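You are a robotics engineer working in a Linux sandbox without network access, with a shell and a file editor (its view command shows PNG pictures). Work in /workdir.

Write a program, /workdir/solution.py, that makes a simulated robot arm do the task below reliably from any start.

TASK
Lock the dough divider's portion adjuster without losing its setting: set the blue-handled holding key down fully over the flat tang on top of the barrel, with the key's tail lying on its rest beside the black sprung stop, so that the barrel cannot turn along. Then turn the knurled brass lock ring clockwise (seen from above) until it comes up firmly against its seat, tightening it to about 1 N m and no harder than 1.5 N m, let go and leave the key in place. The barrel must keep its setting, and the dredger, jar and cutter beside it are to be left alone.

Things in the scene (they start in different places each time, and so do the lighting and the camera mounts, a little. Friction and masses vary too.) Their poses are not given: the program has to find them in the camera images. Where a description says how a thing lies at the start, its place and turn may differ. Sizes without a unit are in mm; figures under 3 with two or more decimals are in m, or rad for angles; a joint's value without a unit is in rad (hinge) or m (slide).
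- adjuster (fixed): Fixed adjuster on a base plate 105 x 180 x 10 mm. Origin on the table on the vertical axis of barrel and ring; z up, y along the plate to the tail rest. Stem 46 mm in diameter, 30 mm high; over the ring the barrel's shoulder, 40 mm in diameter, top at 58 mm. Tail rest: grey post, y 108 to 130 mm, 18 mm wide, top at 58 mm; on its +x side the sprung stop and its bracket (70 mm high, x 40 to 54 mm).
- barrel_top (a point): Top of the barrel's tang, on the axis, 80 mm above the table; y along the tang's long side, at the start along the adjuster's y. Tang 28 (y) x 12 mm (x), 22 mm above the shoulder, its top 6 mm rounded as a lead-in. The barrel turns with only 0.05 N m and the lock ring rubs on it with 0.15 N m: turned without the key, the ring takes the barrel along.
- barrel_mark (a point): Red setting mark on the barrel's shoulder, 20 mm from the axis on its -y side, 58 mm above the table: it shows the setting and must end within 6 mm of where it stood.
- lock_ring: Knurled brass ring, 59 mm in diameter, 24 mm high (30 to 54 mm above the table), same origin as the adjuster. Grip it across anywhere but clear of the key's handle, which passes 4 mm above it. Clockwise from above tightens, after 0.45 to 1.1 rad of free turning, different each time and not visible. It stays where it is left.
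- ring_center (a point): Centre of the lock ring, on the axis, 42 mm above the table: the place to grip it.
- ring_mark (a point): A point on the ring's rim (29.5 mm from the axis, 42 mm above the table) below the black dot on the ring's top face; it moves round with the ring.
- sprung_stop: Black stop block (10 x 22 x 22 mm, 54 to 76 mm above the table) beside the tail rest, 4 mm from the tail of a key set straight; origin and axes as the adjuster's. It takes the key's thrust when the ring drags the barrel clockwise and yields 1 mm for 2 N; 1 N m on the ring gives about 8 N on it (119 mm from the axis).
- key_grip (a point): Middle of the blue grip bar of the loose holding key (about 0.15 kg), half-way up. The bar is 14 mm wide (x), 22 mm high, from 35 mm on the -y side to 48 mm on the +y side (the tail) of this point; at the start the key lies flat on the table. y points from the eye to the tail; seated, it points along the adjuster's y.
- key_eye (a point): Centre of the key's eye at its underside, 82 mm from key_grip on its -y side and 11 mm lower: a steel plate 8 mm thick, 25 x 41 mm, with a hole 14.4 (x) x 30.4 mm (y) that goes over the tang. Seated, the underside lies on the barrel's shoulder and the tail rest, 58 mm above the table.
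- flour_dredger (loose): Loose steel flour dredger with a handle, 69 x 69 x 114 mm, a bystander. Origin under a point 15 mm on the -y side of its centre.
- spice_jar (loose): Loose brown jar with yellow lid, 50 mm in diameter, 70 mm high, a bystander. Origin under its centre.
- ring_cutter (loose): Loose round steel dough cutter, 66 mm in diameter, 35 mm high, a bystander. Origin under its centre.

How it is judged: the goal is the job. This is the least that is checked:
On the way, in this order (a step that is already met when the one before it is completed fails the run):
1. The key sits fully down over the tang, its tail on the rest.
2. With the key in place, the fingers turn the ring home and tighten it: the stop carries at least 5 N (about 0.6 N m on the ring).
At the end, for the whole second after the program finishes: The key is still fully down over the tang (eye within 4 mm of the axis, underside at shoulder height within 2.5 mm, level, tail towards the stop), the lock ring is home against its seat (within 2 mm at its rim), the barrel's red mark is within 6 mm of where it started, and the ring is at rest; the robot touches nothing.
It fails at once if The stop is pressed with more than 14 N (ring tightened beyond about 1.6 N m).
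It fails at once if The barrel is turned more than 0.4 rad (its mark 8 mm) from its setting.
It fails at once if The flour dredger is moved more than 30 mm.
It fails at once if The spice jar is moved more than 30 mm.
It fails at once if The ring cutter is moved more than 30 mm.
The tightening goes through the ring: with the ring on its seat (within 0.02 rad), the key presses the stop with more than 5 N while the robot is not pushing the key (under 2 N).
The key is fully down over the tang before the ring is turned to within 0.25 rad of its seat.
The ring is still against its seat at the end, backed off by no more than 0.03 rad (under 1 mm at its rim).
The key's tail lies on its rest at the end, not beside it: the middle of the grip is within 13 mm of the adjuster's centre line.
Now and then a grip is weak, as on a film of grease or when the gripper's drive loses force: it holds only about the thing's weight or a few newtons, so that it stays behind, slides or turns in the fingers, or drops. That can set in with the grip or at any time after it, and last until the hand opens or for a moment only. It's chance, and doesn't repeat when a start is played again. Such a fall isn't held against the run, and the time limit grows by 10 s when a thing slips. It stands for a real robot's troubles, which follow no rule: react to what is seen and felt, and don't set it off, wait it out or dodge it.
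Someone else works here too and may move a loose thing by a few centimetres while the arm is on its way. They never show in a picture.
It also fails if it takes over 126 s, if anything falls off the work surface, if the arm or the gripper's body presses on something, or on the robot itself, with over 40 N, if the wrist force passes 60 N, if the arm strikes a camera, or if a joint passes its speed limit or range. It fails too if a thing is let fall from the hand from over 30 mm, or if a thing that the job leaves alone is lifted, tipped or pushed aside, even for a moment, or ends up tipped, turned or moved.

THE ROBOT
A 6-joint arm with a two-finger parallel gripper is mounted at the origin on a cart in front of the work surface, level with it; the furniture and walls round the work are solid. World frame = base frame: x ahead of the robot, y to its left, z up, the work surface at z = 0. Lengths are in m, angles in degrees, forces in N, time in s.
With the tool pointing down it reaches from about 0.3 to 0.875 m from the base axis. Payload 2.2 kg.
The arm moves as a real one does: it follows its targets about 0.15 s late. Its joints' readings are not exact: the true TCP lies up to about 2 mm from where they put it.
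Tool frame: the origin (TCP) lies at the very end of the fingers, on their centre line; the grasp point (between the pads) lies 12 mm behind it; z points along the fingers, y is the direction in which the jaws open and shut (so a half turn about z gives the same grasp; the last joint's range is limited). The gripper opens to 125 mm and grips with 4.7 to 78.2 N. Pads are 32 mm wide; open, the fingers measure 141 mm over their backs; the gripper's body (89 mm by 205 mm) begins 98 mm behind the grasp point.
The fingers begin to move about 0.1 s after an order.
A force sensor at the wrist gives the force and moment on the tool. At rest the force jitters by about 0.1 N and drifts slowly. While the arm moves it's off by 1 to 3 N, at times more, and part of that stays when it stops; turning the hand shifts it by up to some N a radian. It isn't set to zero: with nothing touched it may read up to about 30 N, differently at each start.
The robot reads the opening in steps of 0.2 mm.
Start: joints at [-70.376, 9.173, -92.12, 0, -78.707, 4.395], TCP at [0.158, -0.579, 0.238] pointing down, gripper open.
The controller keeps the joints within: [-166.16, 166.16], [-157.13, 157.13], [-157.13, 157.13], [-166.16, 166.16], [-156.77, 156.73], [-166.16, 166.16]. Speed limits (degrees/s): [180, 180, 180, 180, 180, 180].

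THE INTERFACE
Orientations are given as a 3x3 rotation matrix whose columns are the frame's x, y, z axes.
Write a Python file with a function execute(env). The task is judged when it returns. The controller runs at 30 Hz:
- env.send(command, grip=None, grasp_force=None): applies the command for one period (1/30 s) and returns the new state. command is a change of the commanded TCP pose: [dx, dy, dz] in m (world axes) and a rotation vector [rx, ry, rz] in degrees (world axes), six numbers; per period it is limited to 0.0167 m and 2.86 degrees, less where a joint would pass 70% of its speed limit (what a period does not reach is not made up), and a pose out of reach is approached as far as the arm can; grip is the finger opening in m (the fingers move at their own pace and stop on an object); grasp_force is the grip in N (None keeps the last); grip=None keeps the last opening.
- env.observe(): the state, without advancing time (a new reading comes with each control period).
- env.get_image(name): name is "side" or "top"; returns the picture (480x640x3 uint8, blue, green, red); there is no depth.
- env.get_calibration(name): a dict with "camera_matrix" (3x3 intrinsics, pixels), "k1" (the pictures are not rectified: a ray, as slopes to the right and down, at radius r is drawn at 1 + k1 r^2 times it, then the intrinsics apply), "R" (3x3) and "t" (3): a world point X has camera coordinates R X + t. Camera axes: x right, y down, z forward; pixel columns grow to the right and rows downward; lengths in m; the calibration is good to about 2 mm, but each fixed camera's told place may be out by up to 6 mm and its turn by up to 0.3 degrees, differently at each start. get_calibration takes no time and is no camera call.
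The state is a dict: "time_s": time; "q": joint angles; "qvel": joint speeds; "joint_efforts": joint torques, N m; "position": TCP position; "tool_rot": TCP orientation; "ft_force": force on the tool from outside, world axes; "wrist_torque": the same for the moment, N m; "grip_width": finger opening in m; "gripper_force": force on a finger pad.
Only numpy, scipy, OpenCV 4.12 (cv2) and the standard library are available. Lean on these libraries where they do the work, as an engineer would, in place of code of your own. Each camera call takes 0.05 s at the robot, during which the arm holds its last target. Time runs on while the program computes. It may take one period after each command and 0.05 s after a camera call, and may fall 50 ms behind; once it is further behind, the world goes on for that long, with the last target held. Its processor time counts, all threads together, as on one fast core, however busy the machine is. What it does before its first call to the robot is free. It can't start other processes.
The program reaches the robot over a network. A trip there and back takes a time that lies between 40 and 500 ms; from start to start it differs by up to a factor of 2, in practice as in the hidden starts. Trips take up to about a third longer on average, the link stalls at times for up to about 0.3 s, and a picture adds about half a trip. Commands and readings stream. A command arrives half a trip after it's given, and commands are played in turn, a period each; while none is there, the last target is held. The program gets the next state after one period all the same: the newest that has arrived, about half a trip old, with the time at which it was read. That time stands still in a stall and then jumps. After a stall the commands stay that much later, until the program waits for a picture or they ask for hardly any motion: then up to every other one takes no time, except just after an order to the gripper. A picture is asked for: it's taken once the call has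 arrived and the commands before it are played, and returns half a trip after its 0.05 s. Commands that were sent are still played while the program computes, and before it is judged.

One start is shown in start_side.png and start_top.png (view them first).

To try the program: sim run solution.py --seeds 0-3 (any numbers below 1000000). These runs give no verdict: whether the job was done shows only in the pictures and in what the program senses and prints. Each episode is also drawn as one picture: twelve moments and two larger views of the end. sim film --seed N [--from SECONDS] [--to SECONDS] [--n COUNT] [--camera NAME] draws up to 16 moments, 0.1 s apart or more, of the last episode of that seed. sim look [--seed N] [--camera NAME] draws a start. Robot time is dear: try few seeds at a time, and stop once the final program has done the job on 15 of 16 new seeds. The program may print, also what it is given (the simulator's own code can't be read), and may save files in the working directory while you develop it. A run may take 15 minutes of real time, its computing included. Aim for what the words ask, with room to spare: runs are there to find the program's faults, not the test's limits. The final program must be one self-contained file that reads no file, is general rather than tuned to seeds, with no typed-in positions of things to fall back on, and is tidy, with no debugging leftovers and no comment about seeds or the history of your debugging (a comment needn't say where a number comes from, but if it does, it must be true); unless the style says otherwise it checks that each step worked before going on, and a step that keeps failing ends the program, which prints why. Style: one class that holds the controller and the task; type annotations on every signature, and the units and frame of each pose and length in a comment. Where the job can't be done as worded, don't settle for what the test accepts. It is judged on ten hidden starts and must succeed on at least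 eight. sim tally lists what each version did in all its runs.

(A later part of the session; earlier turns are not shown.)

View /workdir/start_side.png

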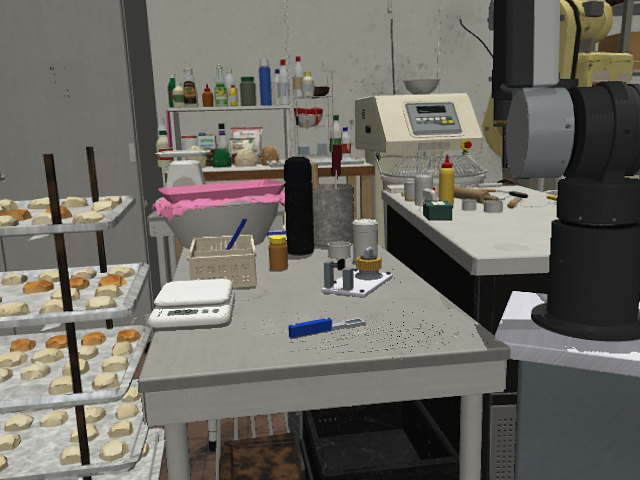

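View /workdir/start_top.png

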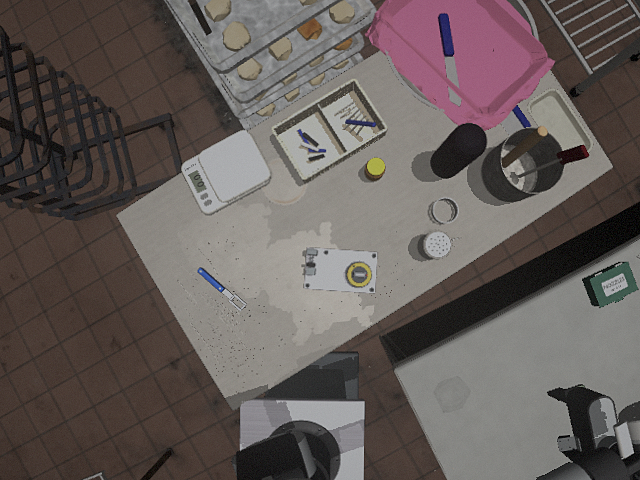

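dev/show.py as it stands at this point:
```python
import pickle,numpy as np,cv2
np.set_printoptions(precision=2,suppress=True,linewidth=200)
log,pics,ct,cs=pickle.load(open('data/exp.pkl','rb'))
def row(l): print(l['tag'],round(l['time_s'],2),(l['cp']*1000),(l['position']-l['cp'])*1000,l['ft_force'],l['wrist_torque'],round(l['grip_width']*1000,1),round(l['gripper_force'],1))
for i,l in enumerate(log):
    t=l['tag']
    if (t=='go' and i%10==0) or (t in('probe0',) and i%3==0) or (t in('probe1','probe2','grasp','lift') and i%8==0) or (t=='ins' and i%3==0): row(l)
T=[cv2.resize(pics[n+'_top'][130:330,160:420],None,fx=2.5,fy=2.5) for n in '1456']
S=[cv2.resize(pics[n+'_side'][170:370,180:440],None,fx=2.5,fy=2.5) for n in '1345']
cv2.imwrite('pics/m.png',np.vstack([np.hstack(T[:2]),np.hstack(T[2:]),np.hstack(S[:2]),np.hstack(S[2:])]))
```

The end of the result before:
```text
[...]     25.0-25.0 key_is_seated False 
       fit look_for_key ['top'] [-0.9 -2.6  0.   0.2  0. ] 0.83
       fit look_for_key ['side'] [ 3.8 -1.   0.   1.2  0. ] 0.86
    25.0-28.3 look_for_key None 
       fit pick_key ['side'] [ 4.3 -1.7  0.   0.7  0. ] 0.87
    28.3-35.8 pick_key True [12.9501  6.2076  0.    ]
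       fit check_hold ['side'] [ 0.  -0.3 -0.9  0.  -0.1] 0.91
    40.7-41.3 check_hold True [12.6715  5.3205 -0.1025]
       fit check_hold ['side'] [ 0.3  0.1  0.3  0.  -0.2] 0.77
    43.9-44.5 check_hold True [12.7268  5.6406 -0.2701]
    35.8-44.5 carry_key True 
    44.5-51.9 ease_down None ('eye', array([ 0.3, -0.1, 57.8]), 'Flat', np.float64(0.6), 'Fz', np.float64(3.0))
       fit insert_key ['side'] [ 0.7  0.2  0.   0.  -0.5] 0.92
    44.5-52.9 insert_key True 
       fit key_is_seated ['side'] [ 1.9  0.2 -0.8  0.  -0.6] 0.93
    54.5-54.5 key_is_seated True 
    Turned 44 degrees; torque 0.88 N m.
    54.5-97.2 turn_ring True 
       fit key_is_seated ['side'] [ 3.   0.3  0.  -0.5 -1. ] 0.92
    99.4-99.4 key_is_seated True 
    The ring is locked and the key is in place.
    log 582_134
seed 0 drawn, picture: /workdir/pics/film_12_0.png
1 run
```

```bash
cd /workdir; cat > dev/show.py <<'E'
import pickle,numpy as np,cv2,sys
np.set_printoptions(precision=2,suppress=True,linewidth=200)
log,pics,fits,cams,adj=pickle.load(open(f'data/r_{sys.argv[1]}.pkl','rb'))
t0,t1,n=float(sys.argv[2]),float(sys.argv[3]),int(sys.argv[4])
for l in [l for l in log if t0<=l['time_s']<=t1][::n]:
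    print(l['tag'][:6],round(l['time_s'],2),(l['cp']*1000),(l['position']-l['cp'])*1000,'yaw',round(np.degrees(l['cy']),2),round(np.degrees(l['lag']),2),l['ft_force'],l['wrist_torque'],round(l['grip_width']*1000,1),round(l['gripper_force'],1))
E
python3 dev/show.py 582_134 20.5 24 4; python3 dev/show.py 582_134 54.5 80 12;python3 dev/show.py 582_134 80 97.5 25
```

View /workdir/pics/film_12_0.png

```text
pick_k 20.5 [541.48 312.05   5.  ] [-0.26 -0.2   8.13] yaw -84.05 0.0 [  4.35   6.78 -12.71] [ 0.29 -0.05  0.08] 44.9 0.0
pick_k 20.63 [541.48 312.05   5.  ] [-0.21 -0.19  2.5 ] yaw -84.05 0.0 [  4.91   6.62 -12.93] [ 0.29 -0.04  0.08] 44.9 0.0
pick_k 20.77 [541.48 312.05   5.  ] [-0.13 -0.09  0.31] yaw -84.05 0.01 [  4.5    7.11 -12.54] [ 0.27 -0.05  0.08] 44.9 0.0
pick_k 20.9 [541.48 312.05   5.  ] [0.26 0.15 0.28] yaw -84.05 0.01 [  4.84   7.09 -12.24] [ 0.29 -0.04  0.07] 44.9 0.0
pick_k 21.03 [541.48 312.05   5.  ] [0.25 0.14 0.26] yaw -84.05 0.0 [  4.7    7.12 -12.22] [ 0.28 -0.04  0.07] 44.9 0.0
pick_k 21.17 [541.48 312.05   5.  ] [0.16 0.09 0.05] yaw -84.05 0.0 [  4.78   7.06 -12.19] [ 0.28 -0.04  0.08] 44.9 0.0
pick_k 21.3 [541.48 312.05   5.  ] [-0.08 -0.04 -0.21] yaw -84.05 0.0 [  4.7    7.39 -12.36] [ 0.29 -0.05  0.09] 44.9 0.0
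pick_k 21.43 [541.48 312.05   5.  ] [-0.08 -0.07 -0.22] yaw -84.05 0.01 [  4.84   7.27 -12.18] [ 0.28 -0.04  0.08] 43.9 0.0
pick_k 21.56 [541.48 312.05   5.  ] [-0.3  -0.1  -0.21] yaw -84.05 -0.0 [  2.98   7.33 -12.01] [0.28 0.18 0.09] 15.2 0.2
pick_k 21.7 [541.48 312.05   5.  ] [-0.04 -0.02 -0.2 ] yaw -84.05 0.0 [  4.68   6.98 -12.57] [ 0.25 -0.03  0.07] 14.0 6.0
pick_k 21.83 [541.48 312.05   5.  ] [-0.06 -0.04 -0.23] yaw -84.05 -0.0 [  4.79   7.29 -12.44] [ 0.31 -0.05  0.08] 14.0 4.1
pick_k 21.97 [541.48 312.05   5.  ] [-0.02 -0.02 -0.22] yaw -84.05 0.0 [  4.86   7.12 -12.21] [ 0.3  -0.05  0.08] 14.0 4.1
pick_k 22.1 [541.48 312.05   5.  ] [-0.04 -0.03 -0.21] yaw -84.05 -0.0 [  4.73   7.19 -12.17] [ 0.29 -0.05  0.08] 14.0 4.1
pick_k 22.23 [541.48 312.05   5.  ] [-0.04 -0.03 -0.22] yaw -84.05 0.0 [  4.75   7.21 -12.41] [ 0.29 -0.06  0.08] 14.0 4.1
pick_k 22.37 [541.48 312.05   5.  ] [-0.02 -0.02 -0.21] yaw -84.05 -0.0 [  4.84   7.39 -12.19] [ 0.3  -0.05  0.07] 14.0 4.1
pick_k 22.5 [541.48 312.05   5.  ] [-0.03 -0.03 -0.2 ] yaw -84.05 0.0 [  4.87   7.21 -12.41] [ 0.3  -0.06  0.07] 14.0 4.1
pick_k 22.63 [541.48 312.05   5.  ] [-0.05 -0.05 -0.23] yaw -84.05 -0.0 [  4.83   7.17 -12.46] [ 0.3  -0.06  0.07] 14.0 4.1
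carry_ 22.77 [541.48 312.05   6.45] [-0.01 -0.04 -1.64] yaw -84.05 -0.0 [  4.77   7.15 -12.27] [ 0.29 -0.05  0.09] 14.0 4.1
carry_ 22.89 [541.48 312.05  12.73] [-0.02 -0.03 -7.95] yaw -84.05 0.0 [  4.89   7.23 -12.21] [ 0.3  -0.05  0.07] 14.0 4.1
carry_ 23.02 [541.48 312.05  23.32] [ -0.04  -0.04 -18.55] yaw -84.05 0.0 [  4.85   7.26 -12.28] [ 0.29 -0.05  0.07] 14.0 4.1
carry_ 23.17 [541.48 312.05  37.08] [ -0.04  -0.03 -32.28] yaw -84.05 0.0 [  4.83   7.2  -12.37] [ 0.3  -0.06  0.07] 14.0 4.1
carry_ 23.3 [541.48 312.05  52.5 ] [ -1.08  -0.79 -45.55] yaw -84.05 -0.01 [  4.69   7.03 -12.83] [ 0.27 -0.08  0.08] 14.0 4.1
carry_ 23.43 [541.48 312.05  67.92] [ -1.72  -1.16 -52.7 ] yaw -84.05 -0.0 [  4.69   7.2  -12.69] [ 0.28 -0.03  0.07] 14.0 4.1
carry_ 23.57 [541.48 312.05  81.68] [ -0.57  -0.4  -53.21] yaw -84.05 -0.0 [  5.97   7.26 -12.63] [ 0.29 -0.06  0.06] 3.9 0.0
put_ke 23.7 [541.48 312.05  81.68] [ -0.02   0.02 -38.09] yaw -84.05 -0.0 [  3.31   7.28 -12.26] [ 0.27 -0.05  0.07] 0.4 0.0
put_ke 23.83 [541.48 312.05  81.68] [  0.09   0.08 -22.63] yaw -84.05 -0.0 [  5.92   7.17 -12.18] [ 0.28 -0.06  0.07] 0.4 0.0
put_ke 23.97 [541.48 312.05  81.68] [ 0.25  0.17 -7.96] yaw -84.05 -0.0 [  5.27   6.39 -12.03] [ 0.27 -0.01  0.08] 0.4 0.0
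turn_r 55.08 [602.25 -67.65 115.  ] [-0.62  0.05 -1.03] yaw 73.21 -0.01 [ -2.77  -4.59 -12.67] [-0.19  0.01  0.06] 29.9 0.0
turn_r 55.48 [ 590.81 -105.57  115.  ] [11.2  37.95 -0.52] yaw 93.2 -19.99 [ -2.24  -4.52 -12.26] [-0.18 -0.03  0.06] 29.9 0.0
turn_r 55.88 [ 582.22 -134.04  114.47] [12.92 39.8   1.68] yaw 108.21 -20.46 [ -1.12  -4.71 -13.04] [-0.17 -0.1   0.05] 76.8 0.0
turn_r 56.28 [ 582.22 -134.04   91.58] [ 1.04  0.95 24.57] yaw 108.21 -1.15 [  0.75  -7.05 -12.76] [-0.21 -0.13  0.06] 77.0 0.0
turn_r 56.67 [ 582.22 -134.04   53.5 ] [ 0.25  0.29 45.12] yaw 108.21 0.01 [  1.86  -6.11 -12.52] [-0.16 -0.15  0.05] 77.0 0.0
turn_r 57.08 [ 582.22 -134.04   33.13] [-0.18  0.03 27.87] yaw 108.21 -0.0 [  1.1   -5.66 -13.03] [-0.17 -0.17  0.06] 77.0 0.0
turn_r 57.48 [ 582.22 -134.04   33.  ] [-0.21 -0.01  1.84] yaw 108.21 -0.01 [  1.78  -6.48 -12.5 ] [-0.17 -0.17  0.06] 77.0 0.0
turn_r 57.88 [ 582.22 -134.04   33.  ] [ 0.36 -0.1   0.25] yaw 108.21 -0.01 [  1.43  -6.52 -12.24] [-0.17 -0.16  0.08] 77.0 0.0
turn_r 58.28 [ 582.22 -134.04   33.  ] [-0.08 -0.04 -0.22] yaw 108.21 -0.0 [  1.24  -6.24 -12.3 ] [-0.17 -0.15  0.06] 77.0 0.0
turn_r 58.67 [ 582.22 -134.04   33.  ] [ 0.35  0.07 -0.15] yaw 108.21 -0.02 [  2.24  -5.52 -12.47] [ 0.04 -0.36  0.03] 58.9 6.0
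turn_r 59.08 [ 582.53 -133.97   33.  ] [ 0.07  0.03 -0.16] yaw 108.21 -0.02 [  2.43  -5.29 -12.67] [ 0.12 -0.41  0.01] 58.5 60.0
turn_r 59.48 [ 582.55 -133.97   33.  ] [ 0.02 -0.   -0.19] yaw 98.05 10.14 [  2.71  -4.81 -11.26] [ 0.24 -0.53  0.01] 58.5 60.0
turn_r 59.88 [ 582.55 -133.97   33.  ] [ 0.09 -0.01 -0.17] yaw 87.17 13.65 [  2.39  -4.4  -10.58] [ 0.31 -0.65  0.11] 58.5 60.0
turn_r 60.28 [ 582.55 -133.97   33.  ] [ 0.15 -0.01 -0.18] yaw 86.44 3.59 [  0.68  -3.24 -10.21] [ 0.3  -0.71  0.21] 58.5 60.0
turn_r 60.68 [ 582.55 -133.97   33.  ] [ 0.15  0.   -0.2 ] yaw 84.6 1.91 [  0.71  -3.81 -10.11] [ 0.3  -0.83  0.2 ] 58.5 60.0
turn_r 61.08 [ 582.55 -133.97   33.  ] [ 0.18 -0.04 -0.18] yaw 83.24 1.77 [  0.9   -3.86 -10.21] [ 0.27 -0.99  0.2 ] 58.5 60.0
turn_r 61.48 [ 582.55 -133.97   33.  ] [ 0.19 -0.01 -0.18] yaw 81.95 1.75 [  1.3   -3.58 -10.2 ] [ 0.24 -1.13  0.2 ] 58.5 60.0
turn_r 61.88 [ 582.55 -133.97   33.  ] [ 0.19 -0.02 -0.16] yaw 80.46 1.81 [  1.52  -3.51 -11.03] [ 0.21 -1.26  0.2 ] 58.5 60.0
turn_r 62.28 [ 582.55 -133.97   33.  ] [ 0.2  -0.02 -0.17] yaw 78.99 1.82 [  1.82  -3.56 -11.36] [ 0.15 -1.39  0.19] 58.5 60.0
turn_r 62.68 [ 582.55 -133.97   33.  ] [ 0.2  -0.03 -0.16] yaw 77.51 1.81 [  2.18  -2.85 -11.78] [ 0.29 -1.53  0.2 ] 58.5 60.0
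turn_r 63.08 [ 582.55 -133.97   33.  ] [ 0.19 -0.03 -0.16] yaw 76.01 1.84 [  2.27  -2.61 -11.81] [ 0.27 -1.63  0.2 ] 58.5 60.0
turn_r 63.48 [ 582.55 -133.97   33.  ] [ 0.21 -0.05 -0.15] yaw 74.56 1.82 [  2.62  -2.38 -12.3 ] [ 0.25 -1.74  0.2 ] 58.5 60.0
turn_r 63.88 [ 582.55 -133.97   33.  ] [ 0.19 -0.04 -0.18] yaw 73.08 1.82 [  2.58  -2.72 -12.92] [ 0.22 -1.76  0.2 ] 58.5 60.0
turn_r 64.28 [ 582.55 -133.97   33.  ] [ 0.18 -0.03 -0.18] yaw 71.61 1.82 [  2.3   -2.61 -12.54] [ 0.21 -1.76  0.19] 58.5 60.0
turn_r 64.68 [ 582.55 -133.97   33.  ] [ 0.22 -0.04 -0.17] yaw 70.13 1.83 [  2.3   -2.28 -12.59] [ 0.2  -1.76  0.2 ] 58.5 60.0
turn_r 65.08 [ 582.55 -133.97   33.  ] [ 0.24 -0.05 -0.16] yaw 68.66 1.82 [  2.16  -2.24 -12.8 ] [ 0.18 -1.77  0.21] 58.5 60.0
turn_r 65.48 [ 582.55 -133.97   33.  ] [ 0.24 -0.07 -0.15] yaw 67.19 1.83 [  2.14  -2.36 -12.7 ] [ 0.18 -1.77  0.19] 58.5 60.0
turn_r 65.88 [ 582.55 -133.97   33.  ] [ 0.24 -0.06 -0.16] yaw 65.84 1.77 [  1.99  -2.16 -12.82] [ 0.15 -1.76  0.19] 58.5 60.0
turn_r 66.28 [ 582.55 -133.97   33.  ] [ 0.25 -0.06 -0.16] yaw 65.28 1.56 [  1.74  -1.95 -12.77] [ 0.16 -1.77  0.38] 58.5 60.0
turn_r 66.68 [ 582.55 -133.97   33.  ] [ 0.24 -0.07 -0.16] yaw 64.66 1.08 [  1.84  -2.08 -12.82] [ 0.15 -1.77  0.63] 58.5 60.0
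turn_r 67.08 [ 582.55 -133.97   33.  ] [ 0.24 -0.07 -0.16] yaw 64.35 0.8 [  1.85  -1.65 -13.14] [ 0.18 -1.78  0.78] 58.5 60.0
turn_r 67.48 [ 582.55 -133.97   33.  ] [ 0.24 -0.06 -0.17] yaw 64.23 0.63 [  1.67  -1.71 -12.91] [ 0.18 -1.78  0.85] 58.5 60.0
turn_r 67.88 [ 582.55 -133.97   33.  ] [ 0.22 -0.06 -0.17] yaw 64.12 0.57 [  1.8   -1.82 -12.85] [ 0.18 -1.78  0.88] 58.5 60.0
turn_r 68.28 [ 582.55 -133.97   33.  ] [ 0.25 -0.08 -0.16] yaw 64.08 0.52 [  1.68  -1.66 -12.86] [ 0.18 -1.78  0.91] 58.5 60.0
turn_r 68.68 [ 582.55 -133.97   33.  ] [ 0.24 -0.06 -0.17] yaw 64.07 0.49 [  1.77  -1.64 -12.91] [ 0.16 -1.78  0.92] 58.5 60.0
turn_r 69.08 [ 582.55 -133.97   33.  ] [ 0.23 -0.08 -0.17] yaw 64.06 0.49 [  1.58  -1.64 -12.8 ] [ 0.18 -1.79  0.92] 58.5 60.0
turn_r 69.48 [ 582.55 -133.97   33.  ] [ 0.23 -0.06 -0.16] yaw 64.05 0.48 [  1.54  -1.58 -12.96] [ 0.17 -1.79  0.92] 58.5 60.0
turn_r 69.88 [ 582.55 -133.97   33.  ] [ 0.24 -0.08 -0.16] yaw 64.04 0.48 [  1.6   -1.59 -12.9 ] [ 0.18 -1.77  0.93] 58.5 60.0
turn_r 70.28 [ 582.55 -133.97   33.  ] [ 0.24 -0.07 -0.17] yaw 64.04 0.49 [  1.66  -1.62 -13.03] [ 0.17 -1.78  0.93] 58.5 60.0
turn_r 70.68 [ 582.55 -133.97   33.  ] [ 0.24 -0.08 -0.17] yaw 64.04 0.47 [  1.54  -1.62 -12.84] [ 0.17 -1.78  0.93] 58.5 60.0
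turn_r 71.08 [ 582.55 -133.97   33.  ] [ 0.24 -0.07 -0.16] yaw 64.04 0.47 [  1.7   -1.6  -12.92] [ 0.17 -1.78  0.93] 58.5 60.0
turn_r 71.47 [ 582.55 -133.97   33.  ] [ 0.26 -0.07 -0.15] yaw 64.04 0.48 [  1.83  -1.8  -12.84] [ 0.18 -1.78  0.94] 58.5 60.0
turn_r 71.88 [ 582.55 -133.97   33.  ] [ 0.24 -0.07 -0.16] yaw 64.04 0.48 [  1.77  -1.57 -12.81] [ 0.17 -1.79  0.94] 58.5 60.0
turn_r 72.28 [ 582.55 -133.97   33.  ] [ 0.24 -0.06 -0.17] yaw 64.03 0.48 [  1.76  -1.64 -12.96] [ 0.18 -1.78  0.93] 58.5 60.0
turn_r 72.68 [ 582.55 -133.97   33.  ] [ 0.26 -0.07 -0.15] yaw 64.03 0.48 [  1.68  -1.6  -12.87] [ 0.17 -1.8   0.93] 58.5 60.0
turn_r 73.08 [ 582.55 -133.97   33.  ] [ 0.26 -0.08 -0.14] yaw 64.03 0.48 [  1.74  -1.62 -12.89] [ 0.17 -1.78  0.93] 58.5 60.0
turn_r 73.48 [ 582.55 -133.97   33.  ] [ 0.25 -0.08 -0.15] yaw 64.03 0.48 [  1.62  -1.65 -12.65] [ 0.16 -1.78  0.93] 58.5 60.0
turn_r 73.88 [ 582.55 -133.97   33.  ] [ 0.23 -0.07 -0.18] yaw 64.03 0.48 [  1.66  -1.61 -12.88] [ 0.17 -1.78  0.93] 58.5 60.0
turn_r 74.28 [ 582.55 -133.97   33.  ] [ 0.23 -0.09 -0.17] yaw 64.03 0.48 [  1.68  -1.66 -12.89] [ 0.18 -1.78  0.92] 58.5 60.0
turn_r 74.67 [ 582.55 -133.97   33.  ] [ 0.24 -0.07 -0.17] yaw 64.03 0.48 [  1.68  -1.69 -12.73] [ 0.17 -1.77  0.95] 58.5 60.0
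turn_r 75.08 [ 582.55 -133.97   33.  ] [ 0.24 -0.06 -0.16] yaw 64.03 0.48 [  1.68  -1.68 -12.9 ] [ 0.17 -1.78  0.93] 58.5 60.0
turn_r 75.48 [ 582.55 -133.97   33.  ] [ 0.24 -0.07 -0.17] yaw 64.03 0.48 [  1.64  -1.74 -12.88] [ 0.17 -1.79  0.94] 58.5 60.0
turn_r 75.88 [ 582.55 -133.97   33.  ] [ 0.24 -0.07 -0.16] yaw 64.03 0.48 [  1.67  -1.78 -12.88] [ 0.19 -1.78  0.93] 58.5 60.0
turn_r 76.28 [ 582.55 -133.97   33.  ] [ 0.24 -0.08 -0.15] yaw 64.03 0.48 [  1.54  -1.6  -12.98] [ 0.17 -1.79  0.93] 58.5 60.0
turn_r 76.68 [ 582.55 -133.97   33.  ] [ 0.24 -0.09 -0.17] yaw 64.03 0.48 [  1.6   -1.63 -12.82] [ 0.17 -1.77  0.93] 58.5 60.0
turn_r 77.08 [ 582.55 -133.97   33.  ] [ 0.24 -0.07 -0.16] yaw 64.03 0.48 [  1.64  -1.66 -12.91] [ 0.17 -1.79  0.93] 58.5 60.0
turn_r 77.48 [ 582.55 -133.97   33.  ] [ 0.22 -0.06 -0.18] yaw 64.03 0.48 [  1.64  -1.45 -12.96] [ 0.17 -1.77  0.93] 58.5 60.0
turn_r 77.88 [ 582.55 -133.97   33.  ] [ 0.26 -0.07 -0.15] yaw 64.03 0.48 [  1.5   -1.62 -12.79] [ 0.19 -1.78  0.94] 58.5 60.0
turn_r 78.28 [ 582.55 -133.97   33.  ] [ 0.24 -0.09 -0.17] yaw 64.03 0.48 [  1.68  -1.58 -12.83] [ 0.18 -1.78  0.93] 58.5 60.0
turn_r 78.68 [ 582.55 -133.97   33.  ] [ 0.24 -0.08 -0.17] yaw 64.03 0.48 [  1.58  -1.73 -12.92] [ 0.18 -1.77  0.93] 58.5 60.0
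turn_r 78.88 [ 582.55 -133.97   33.  ] [ 0.23 -0.07 -0.16] yaw 64.03 0.48 [  1.66  -1.63 -12.87] [ 0.17 -1.78  0.93] 58.5 60.0
turn_r 79.46 [ 582.55 -133.97   33.  ] [ 0.22 -0.05 -0.16] yaw 64.03 0.48 [  1.55  -1.59 -12.82] [ 0.18 -1.77  0.94] 58.5 60.0
turn_r 79.88 [ 582.55 -133.97   33.  ] [ 0.25 -0.08 -0.15] yaw 64.03 0.48 [  1.5   -1.58 -12.85] [ 0.18 -1.78  0.93] 58.5 60.0
turn_r 80.01 [ 582.55 -133.97   33.  ] [ 0.26 -0.05 -0.15] yaw 64.03 0.48 [  1.65  -1.6  -13.01] [ 0.18 -1.77  0.93] 58.5 60.0
turn_r 80.85 [ 582.55 -133.97   33.  ] [ 0.24 -0.07 -0.16] yaw 64.03 0.48 [  1.46  -1.61 -12.92] [ 0.16 -1.78  0.93] 58.5 60.0
turn_r 81.68 [ 582.55 -133.97   33.  ] [ 0.25 -0.06 -0.16] yaw 64.03 0.48 [  1.67  -1.47 -12.81] [ 0.17 -1.78  0.94] 58.5 60.0
turn_r 82.52 [ 582.55 -133.97   33.  ] [ 0.25 -0.06 -0.15] yaw 64.03 0.48 [  1.51  -1.69 -12.86] [ 0.17 -1.78  0.95] 58.5 60.0
turn_r 83.35 [ 582.55 -133.97   33.  ] [ 0.24 -0.07 -0.17] yaw 64.03 0.47 [  1.62  -1.58 -12.91] [ 0.18 -1.78  0.94] 58.5 60.0
turn_r 84.18 [ 582.55 -133.97   33.  ] [ 0.23 -0.07 -0.18] yaw 64.03 0.47 [  1.58  -1.78 -12.81] [ 0.17 -1.78  0.96] 58.5 60.0
turn_r 85.02 [ 582.55 -133.97   33.  ] [ 0.24 -0.08 -0.17] yaw 64.03 0.47 [  1.6   -1.57 -12.82] [ 0.17 -1.77  0.93] 58.5 60.0
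turn_r 85.85 [ 582.55 -133.97   33.  ] [ 0.25 -0.07 -0.17] yaw 64.03 0.48 [  1.68  -1.69 -12.86] [ 0.17 -1.78  0.93] 58.5 60.0
turn_r 86.68 [ 582.55 -133.97   33.  ] [ 0.25 -0.06 -0.15] yaw 64.03 0.48 [  1.66  -1.65 -12.85] [ 0.17 -1.77  0.93] 58.5 60.0
turn_r 87.52 [ 582.55 -133.97   33.  ] [ 0.27 -0.07 -0.15] yaw 64.03 0.48 [  1.79  -1.72 -12.98] [ 0.17 -1.78  0.94] 58.5 60.0
turn_r 88.35 [ 582.55 -133.97   33.  ] [ 0.25 -0.05 -0.16] yaw 64.03 0.48 [  1.77  -1.71 -12.88] [ 0.17 -1.79  0.93] 58.5 60.0
turn_r 89.18 [ 582.55 -133.97   33.  ] [ 0.23 -0.05 -0.18] yaw 64.03 0.48 [  1.5   -1.47 -12.96] [ 0.18 -1.77  0.94] 58.5 60.0
turn_r 90.02 [ 582.55 -133.97   33.  ] [ 0.24 -0.07 -0.16] yaw 64.03 0.47 [  1.46  -1.57 -12.88] [ 0.18 -1.78  0.94] 58.5 60.0
turn_r 90.85 [ 582.55 -133.97   33.  ] [ 0.25 -0.09 -0.16] yaw 64.03 0.48 [  1.53  -1.6  -12.97] [ 0.17 -1.78  0.93] 58.5 60.0
turn_r 91.68 [ 582.55 -133.97   33.  ] [ 0.22 -0.08 -0.16] yaw 64.03 0.48 [  1.55  -1.65 -13.01] [ 0.17 -1.78  0.94] 58.5 60.0
turn_r 92.52 [ 582.55 -133.97   33.  ] [ 0.25 -0.06 -0.14] yaw 64.03 0.48 [  1.54  -1.55 -12.97] [ 0.17 -1.78  0.94] 58.5 60.0
turn_r 93.35 [ 582.55 -133.97   33.  ] [ 0.25 -0.09 -0.15] yaw 64.03 0.47 [  1.65  -1.49 -12.85] [ 0.18 -1.77  0.94] 58.5 60.0
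turn_r 94.17 [ 582.55 -133.97   33.  ] [ 0.23 -0.08 -0.17] yaw 64.03 0.47 [  1.46  -1.69 -12.87] [ 0.18 -1.78  0.93] 58.5 60.0
turn_r 95.02 [ 582.55 -133.97   33.  ] [ 0.22 -0.08 -0.18] yaw 64.03 0.48 [  1.49  -1.47 -12.84] [ 0.17 -1.79  0.93] 58.5 60.0
turn_r 95.85 [ 582.55 -133.97   33.  ] [ 0.23 -0.08 -0.17] yaw 65.02 -0.52 [  1.52  -1.61 -12.87] [ 0.17 -1.78  0.95] 58.5 60.0
turn_r 96.68 [ 582.55 -133.97   33.  ] [-2.84 -0.6  -0.38] yaw 65.6 -0.1 [ -2.64  -3.91 -11.45] [-0.17 -0.06  0.06] 76.6 0.0
```

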